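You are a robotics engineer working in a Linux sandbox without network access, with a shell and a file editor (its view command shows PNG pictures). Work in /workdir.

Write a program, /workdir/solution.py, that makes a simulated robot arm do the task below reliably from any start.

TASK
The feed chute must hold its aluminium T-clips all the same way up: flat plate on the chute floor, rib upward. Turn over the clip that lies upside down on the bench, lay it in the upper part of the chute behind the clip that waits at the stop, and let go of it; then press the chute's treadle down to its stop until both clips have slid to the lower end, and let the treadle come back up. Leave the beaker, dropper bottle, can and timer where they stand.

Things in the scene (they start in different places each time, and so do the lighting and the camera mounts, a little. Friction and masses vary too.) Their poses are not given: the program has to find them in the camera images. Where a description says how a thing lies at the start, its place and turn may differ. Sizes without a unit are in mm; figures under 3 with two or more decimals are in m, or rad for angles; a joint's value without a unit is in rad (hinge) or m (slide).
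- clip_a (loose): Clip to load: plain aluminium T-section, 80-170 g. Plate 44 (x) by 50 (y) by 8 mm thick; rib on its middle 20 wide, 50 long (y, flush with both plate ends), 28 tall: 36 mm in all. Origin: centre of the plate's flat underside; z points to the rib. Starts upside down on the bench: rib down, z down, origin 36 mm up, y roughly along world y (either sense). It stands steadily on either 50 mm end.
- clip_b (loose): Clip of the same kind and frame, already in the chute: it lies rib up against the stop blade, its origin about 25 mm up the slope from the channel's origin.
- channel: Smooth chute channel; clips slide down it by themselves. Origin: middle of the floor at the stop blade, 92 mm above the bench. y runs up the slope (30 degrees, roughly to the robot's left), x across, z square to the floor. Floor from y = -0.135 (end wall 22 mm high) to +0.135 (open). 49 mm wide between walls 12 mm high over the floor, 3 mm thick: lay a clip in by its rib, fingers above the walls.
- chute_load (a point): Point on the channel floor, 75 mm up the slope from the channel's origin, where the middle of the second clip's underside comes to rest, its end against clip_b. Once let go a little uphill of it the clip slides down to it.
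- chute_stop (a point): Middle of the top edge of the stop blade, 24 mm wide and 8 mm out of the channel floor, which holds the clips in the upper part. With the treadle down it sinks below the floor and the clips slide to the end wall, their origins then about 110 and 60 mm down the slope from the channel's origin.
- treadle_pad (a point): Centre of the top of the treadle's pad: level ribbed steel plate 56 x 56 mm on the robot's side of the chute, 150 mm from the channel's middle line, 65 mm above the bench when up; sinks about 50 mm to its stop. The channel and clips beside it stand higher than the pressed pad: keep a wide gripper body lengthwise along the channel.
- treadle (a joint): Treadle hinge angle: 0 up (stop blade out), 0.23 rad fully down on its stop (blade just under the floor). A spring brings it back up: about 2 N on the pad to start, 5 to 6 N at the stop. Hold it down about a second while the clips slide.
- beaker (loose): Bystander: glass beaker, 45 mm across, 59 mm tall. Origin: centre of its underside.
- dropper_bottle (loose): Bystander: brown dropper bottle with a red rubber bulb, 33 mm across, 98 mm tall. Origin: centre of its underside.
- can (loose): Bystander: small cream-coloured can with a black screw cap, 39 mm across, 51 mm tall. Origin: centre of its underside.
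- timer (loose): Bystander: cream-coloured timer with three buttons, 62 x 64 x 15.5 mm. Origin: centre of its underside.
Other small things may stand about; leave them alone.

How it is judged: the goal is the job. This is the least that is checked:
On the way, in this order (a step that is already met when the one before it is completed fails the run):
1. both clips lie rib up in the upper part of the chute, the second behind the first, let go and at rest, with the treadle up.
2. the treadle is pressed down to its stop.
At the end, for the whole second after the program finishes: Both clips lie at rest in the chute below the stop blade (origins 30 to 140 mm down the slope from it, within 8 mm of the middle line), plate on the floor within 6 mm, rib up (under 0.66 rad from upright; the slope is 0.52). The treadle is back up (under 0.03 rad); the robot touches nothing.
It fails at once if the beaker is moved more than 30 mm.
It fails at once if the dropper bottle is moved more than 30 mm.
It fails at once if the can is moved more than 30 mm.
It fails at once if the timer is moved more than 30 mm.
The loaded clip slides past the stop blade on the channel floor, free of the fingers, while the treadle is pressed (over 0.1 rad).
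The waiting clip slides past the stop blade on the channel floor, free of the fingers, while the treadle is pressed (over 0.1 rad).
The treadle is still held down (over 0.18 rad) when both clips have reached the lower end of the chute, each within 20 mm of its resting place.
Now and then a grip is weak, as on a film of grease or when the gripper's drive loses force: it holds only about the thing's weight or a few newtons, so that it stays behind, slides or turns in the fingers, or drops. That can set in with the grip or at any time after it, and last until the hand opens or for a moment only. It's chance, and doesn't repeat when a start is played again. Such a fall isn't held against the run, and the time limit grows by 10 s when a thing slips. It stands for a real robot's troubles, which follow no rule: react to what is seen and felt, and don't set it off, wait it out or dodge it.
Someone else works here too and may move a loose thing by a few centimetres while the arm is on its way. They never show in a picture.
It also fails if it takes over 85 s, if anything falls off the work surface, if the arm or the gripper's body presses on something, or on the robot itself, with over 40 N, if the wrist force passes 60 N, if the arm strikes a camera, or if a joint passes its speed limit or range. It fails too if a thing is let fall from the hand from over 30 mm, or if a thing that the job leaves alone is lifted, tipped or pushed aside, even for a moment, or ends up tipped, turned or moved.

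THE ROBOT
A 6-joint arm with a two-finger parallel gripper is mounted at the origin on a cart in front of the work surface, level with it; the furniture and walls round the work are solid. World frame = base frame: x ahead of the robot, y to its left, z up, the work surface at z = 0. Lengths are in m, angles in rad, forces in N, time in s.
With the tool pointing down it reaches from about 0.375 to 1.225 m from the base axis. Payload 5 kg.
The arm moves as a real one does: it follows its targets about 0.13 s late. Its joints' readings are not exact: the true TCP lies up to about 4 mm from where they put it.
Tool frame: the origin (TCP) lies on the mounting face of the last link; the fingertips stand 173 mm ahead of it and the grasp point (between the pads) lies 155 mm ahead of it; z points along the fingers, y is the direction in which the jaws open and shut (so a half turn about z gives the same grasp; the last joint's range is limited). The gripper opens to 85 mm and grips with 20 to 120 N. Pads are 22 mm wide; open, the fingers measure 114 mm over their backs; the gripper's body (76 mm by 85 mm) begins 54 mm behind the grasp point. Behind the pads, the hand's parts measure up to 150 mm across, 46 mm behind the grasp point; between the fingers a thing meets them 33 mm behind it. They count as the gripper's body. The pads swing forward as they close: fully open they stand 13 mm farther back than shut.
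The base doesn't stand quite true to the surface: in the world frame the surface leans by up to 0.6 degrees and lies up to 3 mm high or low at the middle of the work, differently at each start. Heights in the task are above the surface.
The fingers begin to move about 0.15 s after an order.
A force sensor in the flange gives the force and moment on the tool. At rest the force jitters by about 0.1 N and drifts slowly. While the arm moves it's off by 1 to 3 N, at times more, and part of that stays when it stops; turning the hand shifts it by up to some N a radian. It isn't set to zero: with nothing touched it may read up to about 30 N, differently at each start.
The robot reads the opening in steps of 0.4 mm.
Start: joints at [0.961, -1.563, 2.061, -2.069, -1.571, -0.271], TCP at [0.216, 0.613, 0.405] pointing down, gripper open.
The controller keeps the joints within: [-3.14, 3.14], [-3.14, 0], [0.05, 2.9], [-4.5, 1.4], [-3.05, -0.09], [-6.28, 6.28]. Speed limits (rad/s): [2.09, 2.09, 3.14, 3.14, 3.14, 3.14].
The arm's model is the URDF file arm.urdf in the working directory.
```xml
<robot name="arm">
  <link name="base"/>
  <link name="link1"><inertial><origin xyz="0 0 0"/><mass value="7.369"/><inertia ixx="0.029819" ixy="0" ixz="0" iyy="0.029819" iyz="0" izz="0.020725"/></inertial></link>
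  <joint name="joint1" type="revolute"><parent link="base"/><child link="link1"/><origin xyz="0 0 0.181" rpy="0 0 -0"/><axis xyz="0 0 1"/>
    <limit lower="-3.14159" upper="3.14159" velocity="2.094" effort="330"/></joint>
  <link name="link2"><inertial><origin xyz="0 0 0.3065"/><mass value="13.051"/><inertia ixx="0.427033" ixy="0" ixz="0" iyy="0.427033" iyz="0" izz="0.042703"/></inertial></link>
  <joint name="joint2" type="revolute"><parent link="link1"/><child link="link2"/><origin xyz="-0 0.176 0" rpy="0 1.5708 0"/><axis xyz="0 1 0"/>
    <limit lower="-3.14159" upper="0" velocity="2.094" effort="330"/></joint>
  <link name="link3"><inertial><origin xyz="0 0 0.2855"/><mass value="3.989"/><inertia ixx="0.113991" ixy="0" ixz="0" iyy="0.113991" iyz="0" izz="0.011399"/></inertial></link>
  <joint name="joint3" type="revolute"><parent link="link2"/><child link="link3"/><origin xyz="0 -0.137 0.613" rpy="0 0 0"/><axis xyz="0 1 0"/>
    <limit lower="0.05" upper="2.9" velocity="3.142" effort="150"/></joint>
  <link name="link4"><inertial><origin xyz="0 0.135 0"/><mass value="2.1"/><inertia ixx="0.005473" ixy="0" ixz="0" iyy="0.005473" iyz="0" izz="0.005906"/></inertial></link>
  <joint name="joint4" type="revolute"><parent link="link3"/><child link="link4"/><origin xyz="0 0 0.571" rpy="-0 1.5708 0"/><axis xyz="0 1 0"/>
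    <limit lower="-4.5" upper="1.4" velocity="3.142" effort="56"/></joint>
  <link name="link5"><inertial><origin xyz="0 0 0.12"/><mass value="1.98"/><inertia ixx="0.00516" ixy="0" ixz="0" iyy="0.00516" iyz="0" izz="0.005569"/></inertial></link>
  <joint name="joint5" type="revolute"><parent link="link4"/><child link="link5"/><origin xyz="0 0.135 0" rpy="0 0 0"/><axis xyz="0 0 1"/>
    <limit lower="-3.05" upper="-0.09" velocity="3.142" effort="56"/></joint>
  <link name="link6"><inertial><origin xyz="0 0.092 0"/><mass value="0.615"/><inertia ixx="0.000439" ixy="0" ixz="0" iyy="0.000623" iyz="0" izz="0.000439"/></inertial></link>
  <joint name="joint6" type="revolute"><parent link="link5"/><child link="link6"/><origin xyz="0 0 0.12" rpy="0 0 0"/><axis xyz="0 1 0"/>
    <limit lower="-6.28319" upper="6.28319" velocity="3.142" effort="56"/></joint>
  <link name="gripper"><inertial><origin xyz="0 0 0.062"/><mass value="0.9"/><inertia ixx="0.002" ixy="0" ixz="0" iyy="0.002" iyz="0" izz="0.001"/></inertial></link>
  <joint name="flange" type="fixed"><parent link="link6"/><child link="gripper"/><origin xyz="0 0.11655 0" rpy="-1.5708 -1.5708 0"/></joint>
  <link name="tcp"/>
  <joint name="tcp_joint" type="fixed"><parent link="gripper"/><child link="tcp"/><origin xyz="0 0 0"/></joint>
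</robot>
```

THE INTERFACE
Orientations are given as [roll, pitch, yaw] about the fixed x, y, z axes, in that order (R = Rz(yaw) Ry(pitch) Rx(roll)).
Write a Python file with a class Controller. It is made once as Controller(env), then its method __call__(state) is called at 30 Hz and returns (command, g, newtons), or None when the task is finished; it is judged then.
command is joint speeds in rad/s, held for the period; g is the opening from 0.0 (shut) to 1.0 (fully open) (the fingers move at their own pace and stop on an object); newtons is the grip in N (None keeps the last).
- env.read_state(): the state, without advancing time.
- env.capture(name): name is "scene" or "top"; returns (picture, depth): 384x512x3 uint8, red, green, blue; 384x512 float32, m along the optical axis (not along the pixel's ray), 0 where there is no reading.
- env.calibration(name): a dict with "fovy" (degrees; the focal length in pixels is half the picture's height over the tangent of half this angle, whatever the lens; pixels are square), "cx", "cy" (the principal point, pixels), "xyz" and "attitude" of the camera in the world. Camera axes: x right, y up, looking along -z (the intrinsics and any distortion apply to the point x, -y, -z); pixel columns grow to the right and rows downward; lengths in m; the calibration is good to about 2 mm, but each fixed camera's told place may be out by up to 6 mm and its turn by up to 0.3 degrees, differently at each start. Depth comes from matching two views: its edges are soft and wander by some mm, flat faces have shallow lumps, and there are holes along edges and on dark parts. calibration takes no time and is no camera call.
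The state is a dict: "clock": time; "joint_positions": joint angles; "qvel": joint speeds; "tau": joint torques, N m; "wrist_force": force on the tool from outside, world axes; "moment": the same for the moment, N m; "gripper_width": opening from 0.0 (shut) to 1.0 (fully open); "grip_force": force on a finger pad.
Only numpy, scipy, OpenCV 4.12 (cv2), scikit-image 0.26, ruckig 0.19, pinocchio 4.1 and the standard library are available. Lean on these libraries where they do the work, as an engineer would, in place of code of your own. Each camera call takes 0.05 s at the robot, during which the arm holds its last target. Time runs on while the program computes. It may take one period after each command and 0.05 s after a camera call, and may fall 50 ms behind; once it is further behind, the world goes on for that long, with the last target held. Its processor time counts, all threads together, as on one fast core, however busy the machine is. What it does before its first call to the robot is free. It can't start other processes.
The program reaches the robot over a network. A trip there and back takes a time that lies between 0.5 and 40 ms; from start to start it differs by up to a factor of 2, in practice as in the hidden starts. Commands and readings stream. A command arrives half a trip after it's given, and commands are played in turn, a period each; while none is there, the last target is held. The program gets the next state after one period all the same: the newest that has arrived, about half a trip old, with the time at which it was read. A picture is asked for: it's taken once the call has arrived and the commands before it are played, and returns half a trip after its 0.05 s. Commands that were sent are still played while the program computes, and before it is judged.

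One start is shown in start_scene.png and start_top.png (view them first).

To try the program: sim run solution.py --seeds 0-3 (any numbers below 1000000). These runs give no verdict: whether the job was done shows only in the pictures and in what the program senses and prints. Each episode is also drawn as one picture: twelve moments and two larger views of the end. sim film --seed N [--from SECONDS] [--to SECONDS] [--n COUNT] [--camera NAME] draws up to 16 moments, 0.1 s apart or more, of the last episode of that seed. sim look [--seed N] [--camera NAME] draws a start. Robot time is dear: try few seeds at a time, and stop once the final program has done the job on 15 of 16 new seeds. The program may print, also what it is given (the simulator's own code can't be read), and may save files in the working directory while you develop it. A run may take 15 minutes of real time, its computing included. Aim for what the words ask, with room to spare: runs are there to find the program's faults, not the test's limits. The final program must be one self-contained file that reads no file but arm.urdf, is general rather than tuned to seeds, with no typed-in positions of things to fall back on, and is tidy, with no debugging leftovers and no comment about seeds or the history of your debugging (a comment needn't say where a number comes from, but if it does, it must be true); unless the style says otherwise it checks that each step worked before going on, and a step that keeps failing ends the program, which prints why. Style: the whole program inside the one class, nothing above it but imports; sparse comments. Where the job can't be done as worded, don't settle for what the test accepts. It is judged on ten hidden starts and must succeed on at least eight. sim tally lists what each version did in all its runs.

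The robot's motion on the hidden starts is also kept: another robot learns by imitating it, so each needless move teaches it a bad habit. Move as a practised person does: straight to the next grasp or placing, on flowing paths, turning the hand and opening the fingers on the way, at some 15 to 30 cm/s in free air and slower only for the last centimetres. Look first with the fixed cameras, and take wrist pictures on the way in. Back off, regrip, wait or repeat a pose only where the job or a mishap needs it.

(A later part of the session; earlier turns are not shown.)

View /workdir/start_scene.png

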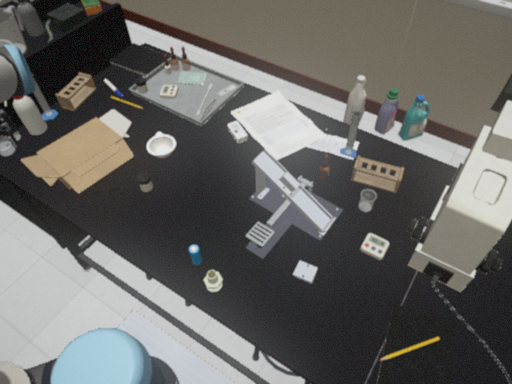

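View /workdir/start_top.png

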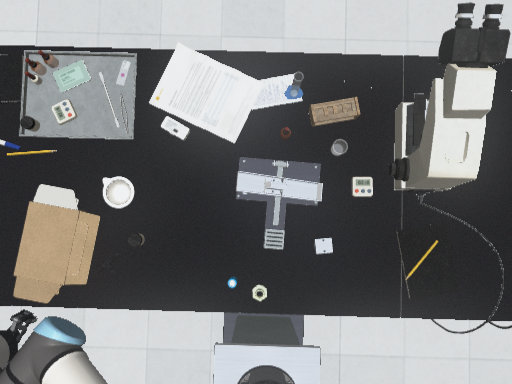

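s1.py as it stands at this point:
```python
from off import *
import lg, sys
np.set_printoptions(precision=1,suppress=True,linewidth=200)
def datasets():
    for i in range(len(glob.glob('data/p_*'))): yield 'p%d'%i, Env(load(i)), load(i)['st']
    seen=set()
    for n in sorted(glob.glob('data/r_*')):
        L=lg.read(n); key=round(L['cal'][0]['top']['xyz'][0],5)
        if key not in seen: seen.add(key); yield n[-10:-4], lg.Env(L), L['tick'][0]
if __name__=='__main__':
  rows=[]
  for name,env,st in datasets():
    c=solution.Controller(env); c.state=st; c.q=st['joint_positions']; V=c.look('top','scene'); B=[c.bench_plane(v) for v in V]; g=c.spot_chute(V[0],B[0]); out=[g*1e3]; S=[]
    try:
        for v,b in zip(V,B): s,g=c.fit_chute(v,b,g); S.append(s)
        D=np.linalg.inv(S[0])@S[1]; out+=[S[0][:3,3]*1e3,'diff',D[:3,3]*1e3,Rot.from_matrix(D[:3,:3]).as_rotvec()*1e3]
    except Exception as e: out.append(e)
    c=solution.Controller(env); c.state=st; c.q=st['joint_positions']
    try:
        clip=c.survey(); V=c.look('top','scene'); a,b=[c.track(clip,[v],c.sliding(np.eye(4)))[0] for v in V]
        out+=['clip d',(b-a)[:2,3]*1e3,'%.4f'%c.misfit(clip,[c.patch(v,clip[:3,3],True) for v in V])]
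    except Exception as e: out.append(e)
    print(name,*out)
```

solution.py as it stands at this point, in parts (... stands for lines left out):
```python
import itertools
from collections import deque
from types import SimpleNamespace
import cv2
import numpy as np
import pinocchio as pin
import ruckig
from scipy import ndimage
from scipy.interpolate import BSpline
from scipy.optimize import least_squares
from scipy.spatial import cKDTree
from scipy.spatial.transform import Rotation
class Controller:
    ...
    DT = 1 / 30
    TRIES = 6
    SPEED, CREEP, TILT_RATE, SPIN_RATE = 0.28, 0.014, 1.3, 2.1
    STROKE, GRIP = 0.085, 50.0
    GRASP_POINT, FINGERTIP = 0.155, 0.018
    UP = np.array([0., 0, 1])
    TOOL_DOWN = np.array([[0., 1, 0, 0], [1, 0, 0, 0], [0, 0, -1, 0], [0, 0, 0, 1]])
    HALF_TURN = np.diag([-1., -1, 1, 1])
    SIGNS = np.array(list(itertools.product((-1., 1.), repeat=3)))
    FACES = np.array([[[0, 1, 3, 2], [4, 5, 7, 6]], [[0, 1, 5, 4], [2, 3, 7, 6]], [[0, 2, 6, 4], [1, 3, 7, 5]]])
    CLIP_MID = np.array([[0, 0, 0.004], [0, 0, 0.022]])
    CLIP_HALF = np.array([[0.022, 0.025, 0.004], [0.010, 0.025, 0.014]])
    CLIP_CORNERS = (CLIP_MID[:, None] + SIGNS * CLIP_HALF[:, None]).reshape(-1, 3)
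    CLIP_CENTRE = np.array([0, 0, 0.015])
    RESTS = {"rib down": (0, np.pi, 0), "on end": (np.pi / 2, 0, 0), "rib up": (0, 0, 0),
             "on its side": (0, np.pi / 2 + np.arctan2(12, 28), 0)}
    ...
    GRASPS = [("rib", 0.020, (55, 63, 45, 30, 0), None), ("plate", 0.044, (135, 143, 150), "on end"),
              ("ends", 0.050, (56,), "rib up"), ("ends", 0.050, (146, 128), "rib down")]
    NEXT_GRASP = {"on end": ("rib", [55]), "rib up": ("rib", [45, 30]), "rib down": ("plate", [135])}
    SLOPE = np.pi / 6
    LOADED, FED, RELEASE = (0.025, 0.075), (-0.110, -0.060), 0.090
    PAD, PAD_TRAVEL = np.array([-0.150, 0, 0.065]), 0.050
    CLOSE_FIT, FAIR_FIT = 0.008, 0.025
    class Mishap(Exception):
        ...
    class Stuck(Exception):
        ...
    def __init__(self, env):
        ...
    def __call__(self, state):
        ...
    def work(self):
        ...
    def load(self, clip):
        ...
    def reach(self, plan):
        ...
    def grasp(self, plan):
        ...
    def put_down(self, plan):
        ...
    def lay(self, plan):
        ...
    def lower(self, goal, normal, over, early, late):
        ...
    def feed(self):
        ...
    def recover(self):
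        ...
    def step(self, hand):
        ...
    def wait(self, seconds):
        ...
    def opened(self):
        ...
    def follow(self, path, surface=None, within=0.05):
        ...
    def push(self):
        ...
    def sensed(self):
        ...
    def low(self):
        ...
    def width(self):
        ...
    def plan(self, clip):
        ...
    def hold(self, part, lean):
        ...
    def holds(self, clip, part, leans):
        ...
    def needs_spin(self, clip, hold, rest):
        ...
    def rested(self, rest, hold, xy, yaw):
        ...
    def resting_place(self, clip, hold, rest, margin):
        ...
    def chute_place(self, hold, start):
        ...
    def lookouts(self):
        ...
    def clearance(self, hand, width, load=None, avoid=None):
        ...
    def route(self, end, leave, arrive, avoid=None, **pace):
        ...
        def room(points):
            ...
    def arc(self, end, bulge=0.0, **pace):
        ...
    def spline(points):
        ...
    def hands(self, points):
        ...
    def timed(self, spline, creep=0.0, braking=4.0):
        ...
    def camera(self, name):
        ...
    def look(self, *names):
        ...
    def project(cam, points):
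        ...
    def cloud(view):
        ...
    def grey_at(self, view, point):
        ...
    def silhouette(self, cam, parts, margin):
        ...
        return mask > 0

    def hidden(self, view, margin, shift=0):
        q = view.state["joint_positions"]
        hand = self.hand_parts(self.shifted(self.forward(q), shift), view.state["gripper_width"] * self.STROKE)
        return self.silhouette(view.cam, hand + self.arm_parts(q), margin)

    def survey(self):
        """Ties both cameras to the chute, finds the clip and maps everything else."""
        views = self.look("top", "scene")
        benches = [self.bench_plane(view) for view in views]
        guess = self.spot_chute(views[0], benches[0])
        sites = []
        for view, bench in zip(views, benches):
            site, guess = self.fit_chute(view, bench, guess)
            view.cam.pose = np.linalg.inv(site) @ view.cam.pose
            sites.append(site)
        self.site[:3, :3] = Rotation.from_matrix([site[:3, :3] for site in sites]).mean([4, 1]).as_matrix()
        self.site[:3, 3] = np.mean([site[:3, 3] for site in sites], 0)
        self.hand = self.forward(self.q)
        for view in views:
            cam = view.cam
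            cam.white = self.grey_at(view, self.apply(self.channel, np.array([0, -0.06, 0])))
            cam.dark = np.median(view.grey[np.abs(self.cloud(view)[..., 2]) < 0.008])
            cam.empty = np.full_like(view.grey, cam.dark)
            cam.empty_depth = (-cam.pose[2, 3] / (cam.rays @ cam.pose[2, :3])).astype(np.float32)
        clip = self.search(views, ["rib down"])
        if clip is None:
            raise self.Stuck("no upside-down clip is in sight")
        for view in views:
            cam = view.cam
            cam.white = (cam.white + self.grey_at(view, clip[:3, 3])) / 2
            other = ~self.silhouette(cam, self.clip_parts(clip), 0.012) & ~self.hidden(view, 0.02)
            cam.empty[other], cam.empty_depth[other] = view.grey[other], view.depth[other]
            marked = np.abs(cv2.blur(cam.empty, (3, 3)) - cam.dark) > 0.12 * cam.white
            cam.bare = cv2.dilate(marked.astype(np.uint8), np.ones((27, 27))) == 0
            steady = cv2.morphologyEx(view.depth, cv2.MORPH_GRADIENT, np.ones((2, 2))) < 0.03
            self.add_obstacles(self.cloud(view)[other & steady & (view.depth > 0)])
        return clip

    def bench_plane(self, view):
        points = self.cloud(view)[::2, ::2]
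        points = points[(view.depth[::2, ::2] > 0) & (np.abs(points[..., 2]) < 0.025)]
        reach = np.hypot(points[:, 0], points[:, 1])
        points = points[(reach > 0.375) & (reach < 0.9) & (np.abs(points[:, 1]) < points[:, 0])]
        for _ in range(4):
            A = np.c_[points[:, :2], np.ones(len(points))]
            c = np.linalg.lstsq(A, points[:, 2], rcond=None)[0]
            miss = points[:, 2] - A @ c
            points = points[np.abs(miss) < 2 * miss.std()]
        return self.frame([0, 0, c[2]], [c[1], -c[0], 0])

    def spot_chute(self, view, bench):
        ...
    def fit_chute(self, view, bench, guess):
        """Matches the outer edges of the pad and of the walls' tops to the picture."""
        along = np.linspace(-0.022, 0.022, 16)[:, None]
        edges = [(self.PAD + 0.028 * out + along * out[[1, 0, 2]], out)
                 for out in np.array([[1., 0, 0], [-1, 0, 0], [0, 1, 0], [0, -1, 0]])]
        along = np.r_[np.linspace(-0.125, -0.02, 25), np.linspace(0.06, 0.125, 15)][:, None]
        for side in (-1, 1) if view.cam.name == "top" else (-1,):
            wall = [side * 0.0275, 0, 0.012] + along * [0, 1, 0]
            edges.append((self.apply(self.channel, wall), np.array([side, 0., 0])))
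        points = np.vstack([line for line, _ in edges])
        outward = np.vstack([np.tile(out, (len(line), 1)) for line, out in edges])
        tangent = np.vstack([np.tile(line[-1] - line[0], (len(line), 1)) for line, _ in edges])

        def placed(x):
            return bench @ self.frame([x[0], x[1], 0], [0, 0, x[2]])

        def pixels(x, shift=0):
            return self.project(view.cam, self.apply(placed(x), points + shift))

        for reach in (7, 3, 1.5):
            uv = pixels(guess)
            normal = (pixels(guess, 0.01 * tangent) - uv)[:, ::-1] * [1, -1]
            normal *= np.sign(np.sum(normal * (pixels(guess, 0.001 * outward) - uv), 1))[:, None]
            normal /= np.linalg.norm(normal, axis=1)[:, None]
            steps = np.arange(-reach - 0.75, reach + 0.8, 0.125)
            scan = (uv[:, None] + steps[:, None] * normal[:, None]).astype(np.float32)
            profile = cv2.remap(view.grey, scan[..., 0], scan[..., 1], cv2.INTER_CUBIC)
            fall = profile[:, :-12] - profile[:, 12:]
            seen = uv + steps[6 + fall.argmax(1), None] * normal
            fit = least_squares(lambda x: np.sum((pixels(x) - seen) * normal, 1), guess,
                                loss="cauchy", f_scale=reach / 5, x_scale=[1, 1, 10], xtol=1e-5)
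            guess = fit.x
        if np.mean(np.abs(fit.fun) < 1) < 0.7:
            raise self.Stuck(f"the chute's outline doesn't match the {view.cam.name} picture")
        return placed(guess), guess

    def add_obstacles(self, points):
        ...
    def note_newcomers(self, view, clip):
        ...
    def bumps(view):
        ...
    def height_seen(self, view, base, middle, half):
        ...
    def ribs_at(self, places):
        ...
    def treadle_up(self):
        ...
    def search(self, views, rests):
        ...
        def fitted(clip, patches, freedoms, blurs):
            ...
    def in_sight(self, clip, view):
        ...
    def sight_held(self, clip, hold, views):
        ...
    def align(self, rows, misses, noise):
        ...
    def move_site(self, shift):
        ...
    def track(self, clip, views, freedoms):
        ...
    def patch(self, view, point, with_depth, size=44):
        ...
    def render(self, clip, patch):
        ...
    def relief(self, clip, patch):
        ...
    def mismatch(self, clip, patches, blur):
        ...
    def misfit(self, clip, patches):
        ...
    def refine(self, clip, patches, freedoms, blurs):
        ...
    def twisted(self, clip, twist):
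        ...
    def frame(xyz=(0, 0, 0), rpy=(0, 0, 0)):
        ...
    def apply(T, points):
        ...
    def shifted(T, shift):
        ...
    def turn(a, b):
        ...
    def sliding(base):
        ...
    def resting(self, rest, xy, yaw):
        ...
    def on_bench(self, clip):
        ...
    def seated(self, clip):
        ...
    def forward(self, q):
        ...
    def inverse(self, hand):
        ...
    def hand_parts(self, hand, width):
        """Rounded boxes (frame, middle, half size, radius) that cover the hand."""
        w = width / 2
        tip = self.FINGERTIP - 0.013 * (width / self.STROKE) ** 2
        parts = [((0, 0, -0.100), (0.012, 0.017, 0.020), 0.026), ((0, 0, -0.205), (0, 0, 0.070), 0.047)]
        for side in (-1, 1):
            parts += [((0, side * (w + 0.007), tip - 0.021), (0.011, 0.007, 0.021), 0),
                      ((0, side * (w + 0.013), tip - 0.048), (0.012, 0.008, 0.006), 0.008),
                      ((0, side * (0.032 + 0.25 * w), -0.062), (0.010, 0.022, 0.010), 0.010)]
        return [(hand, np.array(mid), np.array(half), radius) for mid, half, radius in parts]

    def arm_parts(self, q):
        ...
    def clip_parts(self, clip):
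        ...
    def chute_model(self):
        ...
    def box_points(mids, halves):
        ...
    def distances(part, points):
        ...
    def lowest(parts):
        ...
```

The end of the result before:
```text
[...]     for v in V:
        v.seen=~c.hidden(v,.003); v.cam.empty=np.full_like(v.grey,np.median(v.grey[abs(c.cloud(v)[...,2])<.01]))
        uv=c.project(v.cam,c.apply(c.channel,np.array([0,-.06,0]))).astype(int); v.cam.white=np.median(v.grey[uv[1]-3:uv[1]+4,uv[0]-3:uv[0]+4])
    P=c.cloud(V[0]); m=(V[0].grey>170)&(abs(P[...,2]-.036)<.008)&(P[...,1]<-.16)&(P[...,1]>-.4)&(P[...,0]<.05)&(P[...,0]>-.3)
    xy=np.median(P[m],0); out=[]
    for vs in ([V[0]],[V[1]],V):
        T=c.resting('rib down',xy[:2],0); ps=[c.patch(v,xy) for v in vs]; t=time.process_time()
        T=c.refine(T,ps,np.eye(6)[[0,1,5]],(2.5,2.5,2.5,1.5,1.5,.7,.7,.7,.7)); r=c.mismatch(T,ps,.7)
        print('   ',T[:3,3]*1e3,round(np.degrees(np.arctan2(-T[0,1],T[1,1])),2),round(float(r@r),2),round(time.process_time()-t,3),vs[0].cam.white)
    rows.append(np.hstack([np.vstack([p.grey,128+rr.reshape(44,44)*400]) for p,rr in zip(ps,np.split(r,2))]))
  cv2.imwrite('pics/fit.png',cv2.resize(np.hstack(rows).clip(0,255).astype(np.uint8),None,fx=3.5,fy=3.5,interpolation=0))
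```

```bash
cd /workdir && cp solution.py v2_solution.txt && python3 - <<'E'
s=open('solution.py').read()
a=s.index('    def survey(self):'); b=s.index('    def bench_plane(self, view):')
s=s[:a]+'''    def survey(self):
        """Finds the chute and the clip, brings the two cameras into agreement and maps everything else."""
        views = top, scene = self.look("top", "scene")
        benches = [self.bench_plane(view) for view in views]
        chute = self.fit_chute(top, benches[0], self.spot_chute(top, benches[0]))
        sites = np.array(benches) @ chute
        self.site[:3, :3] = Rotation.from_matrix(sites[:, :3, :3]).mean([4, 1]).as_matrix()
        self.site[:3, 3] = sites[:, :3, 3].mean(0)
        for view, site in zip(views, sites):
            cam = view.cam
            cam.pose = np.linalg.inv(site) @ cam.pose
            cam.white = self.grey_at(view, self.apply(self.channel, np.array([0, -0.06, 0])))
            cam.dark = np.median(view.grey[np.abs(self.cloud(view)[..., 2]) < 0.008])
            cam.empty = np.full_like(view.grey, cam.dark)
            cam.empty_depth = (-cam.pose[2, 3] / (cam.rays @ cam.pose[2, :3])).astype(np.float32)
        clip = self.search([top], ["rib down"])
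        if clip is None:
            raise self.Stuck("no upside-down clip is in sight")
        offset = self.offset_seen(clip, scene)
        scene.cam.pose = self.shifted(scene.cam.pose, -offset)
        self.site = self.site @ self.frame(offset / 2)
        self.hand = self.forward(self.q)
        for view in views:
            cam = view.cam
            cam.white = (cam.white + self.grey_at(view, clip[:3, 3])) / 2
            other = ~self.silhouette(cam, self.clip_parts(clip), 0.012) & ~self.hidden(view, 0.02)
            cam.empty[other], cam.empty_depth[other] = view.grey[other], view.depth[other]
            marked = np.abs(cv2.blur(cam.empty, (3, 3)) - cam.dark) > 0.12 * cam.white
            cam.bare = cv2.dilate(marked.astype(np.uint8), np.ones((27, 27))) == 0
            steady = cv2.morphologyEx(view.depth, cv2.MORPH_GRADIENT, np.ones((2, 2))) < 0.03
            self.add_obstacles(self.cloud(view)[other & steady & (view.depth > 0)])
        return clip

    def offset_seen(self, clip, view):
        """How far along the bench this camera sees the clip from where it lies; zero if it can't tell."""
        patches = [self.patch(view, clip[:3, 3], False)]
        guesses = [self.shifted(clip, shift) for shift in 0.01 * np.mgrid[-2:3, -2:3, 0:1].reshape(3, -1).T]
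        seen, misfit = self.track(min(guesses, key=lambda guess: self.misfit(guess, patches)), [view], np.eye(6)[:2])
        return (seen - clip)[:3, 3] if misfit < 2 * self.FAIR_FIT else np.zeros(3)

'''+s[b:]
s=s.replace('''        for side in (-1, 1) if view.cam.name == "top" else (-1,):''','''        for side in (-1, 1):''')
s=s.replace('''        def placed(x):
            return bench @ self.frame([x[0], x[1], 0], [0, 0, x[2]])

        def pixels(x, shift=0):
            return self.project(view.cam, self.apply(placed(x), points + shift))
''','''        def placed(x):
            return self.frame([x[0], x[1], 0], [0, 0, x[2]])

        def pixels(x, shift=0):
            return self.project(view.cam, self.apply(bench @ placed(x), points + shift))
''')
s=s.replace('''            raise self.Stuck(f"the chute's outline doesn't match the {view.cam.name} picture")
        return placed(guess), guess''','''            raise self.Stuck("the chute's outline doesn't match the picture")
        return placed(guess)''')
open('solution.py','w').write(s)
E
grep -n "cam.name\|name=name" solution.py
cat > s3.py <<'E'
from s1 import *
import importlib.machinery as im
old=im.SourceFileLoader('old','v2_solution.txt').load_module()
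def shades(c,clip,p):
    cover,up=c.render(clip,p); cover=cv2.GaussianBlur(cover,(0,0),.6); tot=cover.sum(2); light=(p.grey-(1-tot)*p.empty)*p.seen; A=(cover*p.seen[...,None]).reshape(-1,3)
    return np.linalg.solve(A.T@A+1e-3*np.eye(3),A.T@light.ravel())/p.cam.white, A.sum(0)
for name,env,st in datasets():
    c=solution.Controller(env); c.state=st; c.q=st['joint_positions']; out=[]
    o=old.Controller(env); o.state=st; o.q=st['joint_positions']
    try: oc=o.survey()
    except Exception: oc=None
    os_=c.offset_seen
    def f(a,b): r=os_(a,b); out.append(r[:2]*1e3); return r
    c.offset_seen=f
    import solution as S; ls=S.least_squares
    def L(*a,**k): r=ls(*a,**k); c.inl=np.mean(abs(r.fun)<1),np.mean(abs(r.fun)<.5); return r
    S.least_squares=L
    try:
        t=time.process_time(); clip=c.survey(); t=time.process_time()-t; V=c.look('top','scene'); P=[c.patch(v,clip[:3,3],True) for v in V]
        out+=['t %.2f'%t,'inl %.2f %.2f'%c.inl,'fit',*['%.4f'%c.misfit(clip,[p]) for p in P],'yaw %.0f'%np.degrees(np.arctan(-(c.site@clip)[0,1]/(c.site@clip)[1,1]))]
        if oc is not None: out+=['vs old',(clip-oc)[:2,3]*1e3,(c.site-o.site)[:3,3]*1e3]
        s,n=shades(c,clip,P[1]); out+=['shade',(s*100).round(),n.round()]
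    except Exception as e: out.append(repr(e))
    S.least_squares=ls
    print(name,*out)
E
OMP_NUM_THREADS=1 python3 s3.py
```

```text
554:        return SimpleNamespace(name=name, pose=pose, focal=focal, rays=rays.astype(np.float32),
p0 [-6.7 -3. ] t 0.81 inl 0.97 0.89 fit 0.0029 0.0016 yaw -27 vs old [-0.8 -0.3] [ 1. -0. -0.] shade [ 77.  64. 104.] [ 26.  54. 289.]
p1 [-6.3  5.1] t 0.84 inl 0.92 0.79 fit 0.0025 0.0017 yaw -12 vs old [-0.5 -0.2] [1.2 0.3 0. ] shade [ 69.  60. 106.] [ 40.  37. 273.]
p2 [0.  4.7] t 0.82 inl 0.99 0.96 fit 0.0047 0.0020 yaw -8 vs old [ 0.5 -0.2] [ 1.1 -0.7  0. ] shade [ 69.  58. 103.] [ 31.  31. 364.]
p3 [ 8.3 -7.3] t 0.81 inl 0.94 0.90 fit 0.0024 0.0026 yaw 26 vs old [-1.   0.3] [ 1.3 -0.  -0. ] shade [ 68.  85. 101.] [ 55.  13. 312.]
p4 [-1.9 -6.9] t 0.98 inl 0.98 0.94 fit 0.0034 0.0026 yaw 10 vs old [-0.3  0.1] [ 1.7 -0.2 -0. ] shade [ 60.  90. 100.] [ 62.   4. 274.]
p5 [ 0.2 -1.4] t 0.94 inl 0.97 0.93 fit 0.0036 0.0021 yaw -28 vs old [-1.   0.2] [ 2.1 -0.8 -0. ] shade [70. 60. 99.] [ 28.  50. 376.]
p6 [-6.   0.3] t 0.95 inl 0.97 0.88 fit 0.0036 0.0021 yaw 0 shade [ 78.  67. 101.] [ 38.  32. 272.]
p7 [-0.9  0. ] t 0.96 inl 0.99 0.92 fit 0.0031 0.0075 yaw 20 shade [ 92. 179. 102.] [ 61.   2. 256.]
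p8 [-2.4 -5.3] t 0.86 inl 0.96 0.93 fit 0.0029 0.0035 yaw 16 vs old [-0.7 -0.1] [ 1.2 -0.2 -0. ] shade [ 70. 118.  99.] [ 57.   5. 301.]
p9 [1.5 1.7] t 0.75 inl 0.90 0.84 fit 0.0031 0.0027 yaw -26 vs old [-0.1  0. ] [ 0.7 -0.1  0. ] shade [63. 61. 98.] [ 36.  45. 295.]
p10 [-6.7  2.3] t 0.83 inl 0.97 0.96 fit 0.0040 0.0034 yaw 31 vs old [-1.4  0.1] [1.  0.7 0. ] shade [ 66. 116. 100.] [ 57.   4. 271.]
p11 [4.1 5.5] t 0.90 inl 0.92 0.90 fit 0.0030 0.0022 yaw 10 vs old [-0.5 -0.1] [-0.2  0.6 -0. ] shade [ 60. 106. 104.] [ 32.   2. 407.]
p12 [-5.3 -3.1] t 0.86 inl 0.92 0.91 fit 0.0043 0.0027 yaw 4 vs old [-0.9  0.3] [ 0.9 -0.2  0. ] shade [ 69.  83. 100.] [ 42.  12. 349.]
p13 [  3.7 -10.3] t 0.95 inl 0.99 0.94 fit 0.0031 0.0019 yaw -52 vs old [0.1 1.4] [ 0.8 -1.4 -0. ] shade [ 73.  59. 101.] [ 22.  53. 428.]
p14 [-7.8 -4.5] t 0.94 inl 1.00 0.95 fit 0.0060 0.0034 yaw 15 vs old [-3.9  3.8] [ 1.4 -1.4 -0. ] shade [82.  0. 98.] [ 38.   0. 380.]
p15 [-4.8 -1.9] t 0.91 inl 0.94 0.89 fit 0.0028 0.0029 yaw 18 vs old [-0.4 -0.4] [ 1.7  0.1 -0. ] shade [60. 77. 99.] [ 61.  10. 275.]
p16 [7.3 1.3] t 0.78 inl 0.96 0.93 fit 0.0035 0.0018 yaw -29 vs old [-0.9  0.2] [ 1.1 -0.4  0. ] shade [ 76.  63. 100.] [ 28.  46. 342.]
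p17 [-2.1  4. ] t 0.78 inl 0.93 0.81 fit 0.0031 0.0029 yaw 33 vs old [-0.9  0.9] [ 0.8 -0.8 -0. ] shade [ 73.  65. 101.] [ 59.  19. 277.]
p18 [-6.  -6.6] t 0.87 inl 0.98 0.94 fit 0.0039 0.0017 yaw -10 vs old [-1.   2.4] [ 2.  -1.9 -0. ] shade [82. 82. 98.] [ 26.  27. 413.]
p19 [-3.6 -4.7] t 1.01 inl 1.00 0.99 fit 0.0049 0.0037 yaw 16 vs old [-0.6  0.7] [ 0.7 -0.4  0. ] shade [ 65. 106. 100.] [ 51.   4. 286.]
p20 [-3.5 -1. ] t 0.89 inl 0.99 0.97 fit 0.0030 0.0023 yaw -20 vs old [-0.5 -1.1] [ 1.2  0.7 -0. ] shade [72. 60. 99.] [ 24.  46. 343.]
p21 [  0.3 -14.4] t 0.91 inl 0.96 0.94 fit 0.0037 0.0025 yaw -0 vs old [-0.9  1.3] [-0.4 -0.5 -0. ] shade [69. 76. 98.] [ 41.  12. 385.]
p22 [2.8 2.1] t 0.83 inl 0.94 0.81 fit 0.0037 0.0025 yaw -13 vs old [-0.1  1.8] [ 0.5 -1.4 -0. ] shade [ 77.  72. 104.] [ 34.  18. 405.]
p23 [8.  0.2] t 0.78 inl 0.96 0.83 fit 0.0043 0.0033 yaw 47 vs old [-1.1  0.1] [ 0.9  0.2 -0. ] shade [ 76.  65. 101.] [ 55.  26. 273.]
644291 [-6.8 -3.1] t 0.73 inl 0.98 0.88 fit 0.0046 0.0013 yaw -27 vs old [-0.9 -0.4] [ 1.   0.1 -0. ] shade [ 77.  64. 104.] [ 26.  55. 289.]
208327 [0.2 4.6] t 0.79 inl 0.99 0.96 fit 0.0041 0.0022 yaw -8 vs old [ 0.4 -0.2] [ 1.1 -0.7  0. ] shade [ 70.  55. 103.] [ 31.  31. 366.]
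789095 [-6.5  5.3] t 0.90 inl 0.92 0.77 fit 0.0035 0.0031 yaw -12 vs old [-0.3 -0.3] [1.1 0.3 0. ] shade [ 68.  62. 106.] [ 39.  39. 272.]
505238 [ 0.  -1.7] t 0.95 inl 0.97 0.93 fit 0.0032 0.0018 yaw -28 vs old [-0.9  0.5] [ 2.1 -1.  -0. ] shade [68. 60. 99.] [ 28.  49. 377.]
637547 [-1.8 -6.9] t 0.83 inl 0.98 0.95 fit 0.0053 0.0028 yaw 10 vs old [-0.4 -0. ] [ 1.7 -0.2 -0. ] shade [ 61.  87. 100.] [ 62.   4. 275.]
455701 [3.7 6.6] t 0.84 inl 0.96 0.92 fit 0.0044 0.0050 yaw 36 vs old [-0.3  1.1] [ 1. -1. -0.] shade [69. 58. 98.] [ 32.  22. 345.]
566860 [-2.1  1.3] t 0.88 inl 0.99 0.96 fit 0.0053 0.0030 yaw -20 vs old [-0.7  0.8] [-0.5 -0.7 -0. ] shade [ 61.  63. 100.] [ 48.  37. 316.]
048383 [ 4.4 -1.9] t 0.86 inl 0.93 0.90 fit 0.0042 0.0017 yaw -28 vs old [-0.6 -0.7] [ 0.9  0.3 -0. ] shade [ 69.  56. 100.] [ 30.  39. 396.]
460685 [-4.7  3.2] t 0.87 inl 0.97 0.91 fit 0.0026 0.0020 yaw -41 vs old [-0.8  1.1] [ 2.1 -1.  -0. ] shade [72. 60. 99.] [ 28.  55. 339.]
835222 [0.5 0.2] t 0.80 inl 0.91 0.82 fit 0.0024 0.0018 yaw -35 vs old [-1.  -0.6] [ 1.   0.4 -0. ] shade [ 71.  70. 100.] [ 25.  55. 382.]
644929 [3.  1.1] t 0.75 inl 0.92 0.88 fit 0.0040 0.0034 yaw -15 vs old [-0.3  0.2] [ 1.  -0.3  0. ] shade [ 71.  71. 108.] [ 52.  32. 268.]
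405817 [ 1.4 -0.5] t 0.91 inl 0.95 0.89 fit 0.0044 0.0019 yaw -7 vs old [-0.6  0.2] [ 0.8 -0.1  0. ] shade [ 72.  71. 100.] [ 58.  24. 300.]
252786 [ 1.4 -7. ] t 0.73 inl 1.00 0.99 fit 0.0039 0.0020 yaw 1 vs old [-0.5 -0. ] [ 1.7 -0.2 -0. ] shade [72. 75. 99.] [ 30.  14. 372.]
605433 [-1.2 -4.1] t 0.91 inl 0.97 0.90 fit 0.0040 0.0027 yaw -7 vs old [-0.9  0.2] [ 0.8 -0.   0. ] shade [72. 68. 98.] [ 32.  33. 352.]
485823 [-8.5 -4.3] t 0.79 inl 0.94 0.91 fit 0.0036 0.0027 yaw -6 vs old [-0.9  0.3] [ 0.8 -0.1 -0. ] shade [ 74.  68. 100.] [ 40.  34. 290.]
208243 [ -4.6 -13.2] t 0.78 inl 0.92 0.88 fit 0.0053 0.0028 yaw -12 vs old [-1.3 -1.2] [ 1.   1.5 -0. ] shade [ 68.  62. 100.] [ 47.  23. 322.]
```

```bash
cd /workdir && sed -i 's/return SimpleNamespace(name=name, pose=pose, focal=focal, rays=rays.astype(np.float32),/return SimpleNamespace(pose=pose, focal=focal, rays=rays.astype(np.float32),/' solution.py && cat t7.py; echo ----; cat t11.py; echo; cat devtail.py; cat lg.py; OMP_NUM_THREADS=1 python3 t7.py 2>&1 | tail -40
```

```text
from lg import *
import time
np.set_printoptions(precision=2)
for name in sorted(glob.glob("data/r_*"))[8:]:
    L=read(name); c,clip=replay(L); p=c.plan(clip); print(name[-10:],clip[:2,3],'->',p.goal[:2,3],(clip@p.hold)[:3,2],'%.4f'%c.misfit(clip,[c.patch(v,clip[:3,3],True) for v in views(c,0)]))
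    for k in range(1,len(L['views'])):
        if len(L['views'][k])<2: continue
        V=views(c,k)
        if c.state['grip_force']>1: continue
        t=time.process_time(); T=c.search(V,c.RESTS); t=time.process_time()-t
        print('   ',k,'%.1fs'%t,None if T is None else (T[:3,3],T[:3,2],round(float(c.misfit(T,[c.patch(v,T[:3,3],True) for v in V])),4),bool(c.on_bench(T))))
----
from lg import *
for name in sorted(glob.glob('data/r_*'))[2:]:
    L=read(name); c,clip=replay(L)
    if len(L['views'])<2: continue
    V=views(c,1); vis=c.in_sight(clip,V[0]); T,m=c.track(clip,V,c.sliding(np.eye(4))); S=c.search(V,['rib down']) if m>c.CLOSE_FIT else T
    print(name[-10:],'%.2f %.4f'%(vis,m),None if S is None else ((S-clip)[:3,3]*1e3).round(1))


_Base = Controller
class Controller(_Base):
    def __init__(self, env):
        import time
        np.set_printoptions(precision=1, suppress=True, linewidth=160)
        self.name = 'data/r_%d.pkl' % time.time_ns()
        self.file = open(self.name, 'wb')
        print(self.name)
        super().__init__(env)
        self.put('cal', {n: self.env.calibration(n) for n in ('top', 'scene')})
    def put(self, kind, item):
        import pickle
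        pickle.dump((kind, item), self.file); self.file.flush()
    def say(self, *a):
        print('  %.1f' % self.state['clock'], *a)
    def look(self, *a):
        views = super().look(*a)
        self.put('views', [dict(name=v.cam.name, grey=v.grey.astype(np.uint8), depth=v.depth, state=v.state, site=self.site.copy()) for v in views])
        return views
    def track(self, clip, views, fr):
        c, m = super().track(clip, views, fr); self.say('track %.4f' % m, (c - clip)[:3, 3] * 1e3, '%.1f deg' % np.degrees(np.linalg.norm(self.turn(c, clip)))); return c, m
    def search(self, views, rests):
        c = super().search(views, rests)
        self.say('search', None if c is None else (c[:3, 3] * 1e3, c[:3, 2] * 10, c[:3, 1] * 10, '%.4f' % self.misfit(c, [self.patch(v, c[:3, 3], True) for v in views]))); return c
    def align(self, rows, misses, noise):
        s = super().align(rows, misses, noise); self.say('align', np.array(misses) * 1e3, '->', s * 1e3, np.sqrt(np.diag(self.site_doubt)) * 1e3); return s
    def plan(self, clip):
        p = super().plan(clip); h = clip @ p.hold
        self.say('plan', p.width, p.rest, 'dir', h[:3, 2] * 10, 'clear %.3f' % self.clearance(h, p.gape), None if p.goal is None else (p.goal - clip)[:3, 3] * 1e3); return p
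    def lower(self, goal, *a, **k):
        h, push = yield from super().lower(goal, *a, **k)
        self.say('lower %.1f' % (h * 1e3), None if push is None else push[0]); return h, push
    def height_seen(self, *a):
        h = super().height_seen(*a); self.hs = getattr(self, 'hs', []) + [round(h * 1e3, 1)]; return h
    def __call__(self, state):
        import time, traceback
        t = time.process_time()
        try:
            out = super().__call__(state)
        except Exception:
            print(traceback.format_exc()); out = None
        self.put('tick', dict(state, q_cmd=self.q.copy(), hand=self.hand, site=self.site.copy(), opening=self.opening, cpu=time.process_time() - t))
        if out is None: print(np.array(getattr(self, 'hs', [])))
        return out
from common import *
import solution, sys, os
from types import SimpleNamespace
np.set_printoptions(precision=4,suppress=True,linewidth=200)
def read(name):
    if not os.path.exists(str(name)): name=sorted(glob.glob('data/r_*'))[int(name)]
    f=open(name,'rb'); L={'tick':[],'views':[],'cal':[]}
    while True:
        try: k,v=pickle.load(f)
        except Exception: break
        L.setdefault(k,[]).append(v)
    return L
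class Env:
    def __init__(s,L): s.L=L; s.k=0
    def calibration(s,n): return s.L['cal'][0][n]
    def capture(s,n):
        s.v=[v for v in s.L['views'][s.k] if v['name']==n][0]; return np.dstack([s.v['grey']]*3),s.v['depth']
    def read_state(s): return s.v['state']
def replay(L):
    c=solution.Controller(Env(L)); c.state=L['tick'][0]; c.q=c.state['joint_positions']; clip=c.survey(); c.hand=c.forward(c.q); return c,clip
def views(c,k):
    c.env.k=k; c.site=c.env.L['views'][k][0]['site']; return c.look(*[v["name"] for v in c.env.L["views"][k]])
def plot(series,t,name,W=1800,H=170):
    img=np.full((H*len(series),W,3),255,np.uint8); cols=[(0,0,255),(0,160,0),(255,0,0),(0,0,0),(200,0,200),(0,160,200)]
    for i,(lab,Y) in enumerate(series.items()):
        Y=np.array(Y).reshape(len(t),-1); lo,hi=Y.min(),Y.max()+1e-9
        for s in np.arange(np.ceil(t[0]),t[-1]): x=int((s-t[0])/(t[-1]-t[0])*W); cv2.line(img,(x,i*H),(x,i*H+H),(220,220,220)); cv2.putText(img,'%d'%s,(x,i*H+H-3),0,.4,(0,0,0))
        for j in range(Y.shape[1]): cv2.polylines(img,[np.c_[(t-t[0])/(t[-1]-t[0])*W,i*H+H-10-(Y[:,j]-lo)/(hi-lo)*(H-25)].astype(np.int32)],False,cols[j],1,cv2.LINE_AA)
        cv2.putText(img,'%s %.3f..%.3f'%(lab,lo,hi),(5,i*H+14),0,.5,(0,0,0)); cv2.line(img,(0,i*H),(W,i*H),(0,0,0))
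    cv2.imwrite(name,img)
if __name__=='__main__':
    L=read(sys.argv[1]); c,clip=replay(L); T=L['tick']; t=np.array([k['clock'] for k in T]); g=lambda n:np.array([k[n] for k in T])
    P=np.array([c.forward(q)[:3,3] for q in g('joint_positions')]); Pc=np.array([c.forward(q)[:3,3] for q in g('q_cmd')])
    sp=np.r_[0,np.linalg.norm(np.diff(P,axis=0),axis=1)/np.maximum(np.diff(t),1e-3)]
    plot({'F':g('wrist_force')-g('wrist_force')[0],'M':g('moment')-g('moment')[0],'pos':P,'speed':sp,'qvel':g('qvel'),'width':np.c_[g('gripper_width')*.085,g('opening')],'grip':g('grip_force'),'dt,cpu':np.c_[np.r_[np.diff(t),0],g('cpu')].clip(0,.4)},t,'pics/plot.png')
    tiles=[]
    for k in range(1,len(L['views'])):
        for v in views(c,k):
            h=c.forward(v.state['joint_positions']); p=h[:3,3] if abs(h[0,3]+.15)>.02 or abs(h[1,3])>.03 else np.array([0,0,.1]); u,w=np.clip(c.project(v.cam,p).astype(int)-45,0,[422,294])
            a=cv2.cvtColor(cv2.resize((255*(v.grey[w:w+90,u:u+90]/255)**.7).astype(np.uint8),None,fx=4,fy=4,interpolation=cv2.INTER_CUBIC),cv2.COLOR_GRAY2BGR)
            m=cv2.resize(v.seen[w:w+90,u:u+90].astype(np.uint8),None,fx=4,fy=4,interpolation=0); a[cv2.morphologyEx(m,cv2.MORPH_GRADIENT,np.ones((2,2)))>0]=(0,0,255)
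            cv2.putText(a,'%d %s %.1f'%(k,v.cam.name,v.state['clock']),(3,15),0,.5,(0,255,255)); tiles.append(a)
    while len(tiles)%5: tiles.append(0*tiles[0])
    cv2.imwrite('pics/views.png',np.vstack([np.hstack(tiles[i:i+5]) for i in range(0,len(tiles),5)]))
455701.pkl [-0.09 -0.41] -> [-0.09 -0.25] [-0.32  0.39 -0.87] 0.0048
    3 0.0s None
    4 2.9s (array([-0.09, -0.41,  0.04]), array([ 0.,  0., -1.]), 0.0034, True)
    9 2.8s (array([-0.07, -0.37,  0.  ]), array([0., 0., 1.]), 0.0023, True)
566860.pkl [ 0.01 -0.5 ] -> [ 0.06 -0.24] [ 0.17  0.69 -0.71] 0.0039
    3 3.0s (array([ 0.  , -0.53,  0.04]), array([-0.,  0., -1.]), 0.0036, True)
    5 3.1s (array([ 0.  , -0.47,  0.02]), array([-0.4 , -0.92,  0.  ]), 0.0044, True)
048383.pkl [-0.27 -0.47] -> [-0.14 -0.2 ] [ 0.4   0.58 -0.71] 0.0026
    4 0.0s None
    5 3.1s (array([-0.26, -0.43,  0.03]), array([ 0., -1.,  0.]), 0.0036, True)
    8 0.0s None
    9 3.1s (array([-0.25, -0.41,  0.  ]), array([0., 0., 1.]), 0.003, True)
    12 3.1s (array([-0.24, -0.41,  0.  ]), array([0., 0., 1.]), 0.0018, True)
    16 2.9s (array([-0.24, -0.4 ,  0.02]), array([-0.66, -0.64, -0.39]), 0.0018, True)
    21 0.0s None
    22 2.9s (array([-0.24, -0.4 ,  0.  ]), array([0., 0., 1.]), 0.002, True)
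460685.pkl [-0.11 -0.46] -> [-0.06 -0.24] [ 0.52  0.48 -0.71] 0.0022
835222.pkl [-0.16 -0.3 ] -> [-0.11 -0.23] [ 0.32  0.63 -0.71] 0.0020
    4 3.0s (array([-0.1 , -0.25,  0.03]), array([-0., -1.,  0.]), 0.004, True)
    7 2.6s None
    8 0.0s None
    9 2.7s (array([-0.11, -0.23,  0.  ]), array([0., 0., 1.]), 0.0026, True)
437958.pkl [-0.14 -0.31] -> [-0.12 -0.22] [ 0.27  0.65 -0.71] 0.0023
644929.pkl [-0.01 -0.23] -> [-0.06 -0.25] [-0.05 -0.71 -0.71] 0.0037
    6 2.5s (array([-0.  , -0.1 ,  0.04]), array([ 0.  , -0.5 ,  0.87]), 0.0037, False)
    7 2.6s (array([-0.  , -0.09,  0.04]), array([ 0.  , -0.5 ,  0.87]), 0.0032, False)
405817.pkl [-0.11 -0.19] -> [-0.16 -0.2 ] [ 0.18  0.68 -0.71] 0.0030
252786.pkl [-0.01 -0.5 ] -> [-0.01 -0.26] [-0.11  0.7  -0.71] 0.0028
605433.pkl [-0.14 -0.27] -> [-0.11 -0.23] [-0.04  0.71 -0.71] 0.0032
485823.pkl [-0.1  -0.25] -> [-0.1  -0.24] [ 0.01  0.71 -0.71] 0.0031
    5 0.0s None
    6 2.9s (array([-0.11, -0.21,  0.03]), array([ 0.02, -1.  ,  0.  ]), 0.0036, True)
208243.pkl [-0.17 -0.44] -> [-0.12 -0.22] [ 0.25  0.66 -0.71] 0.0038
```

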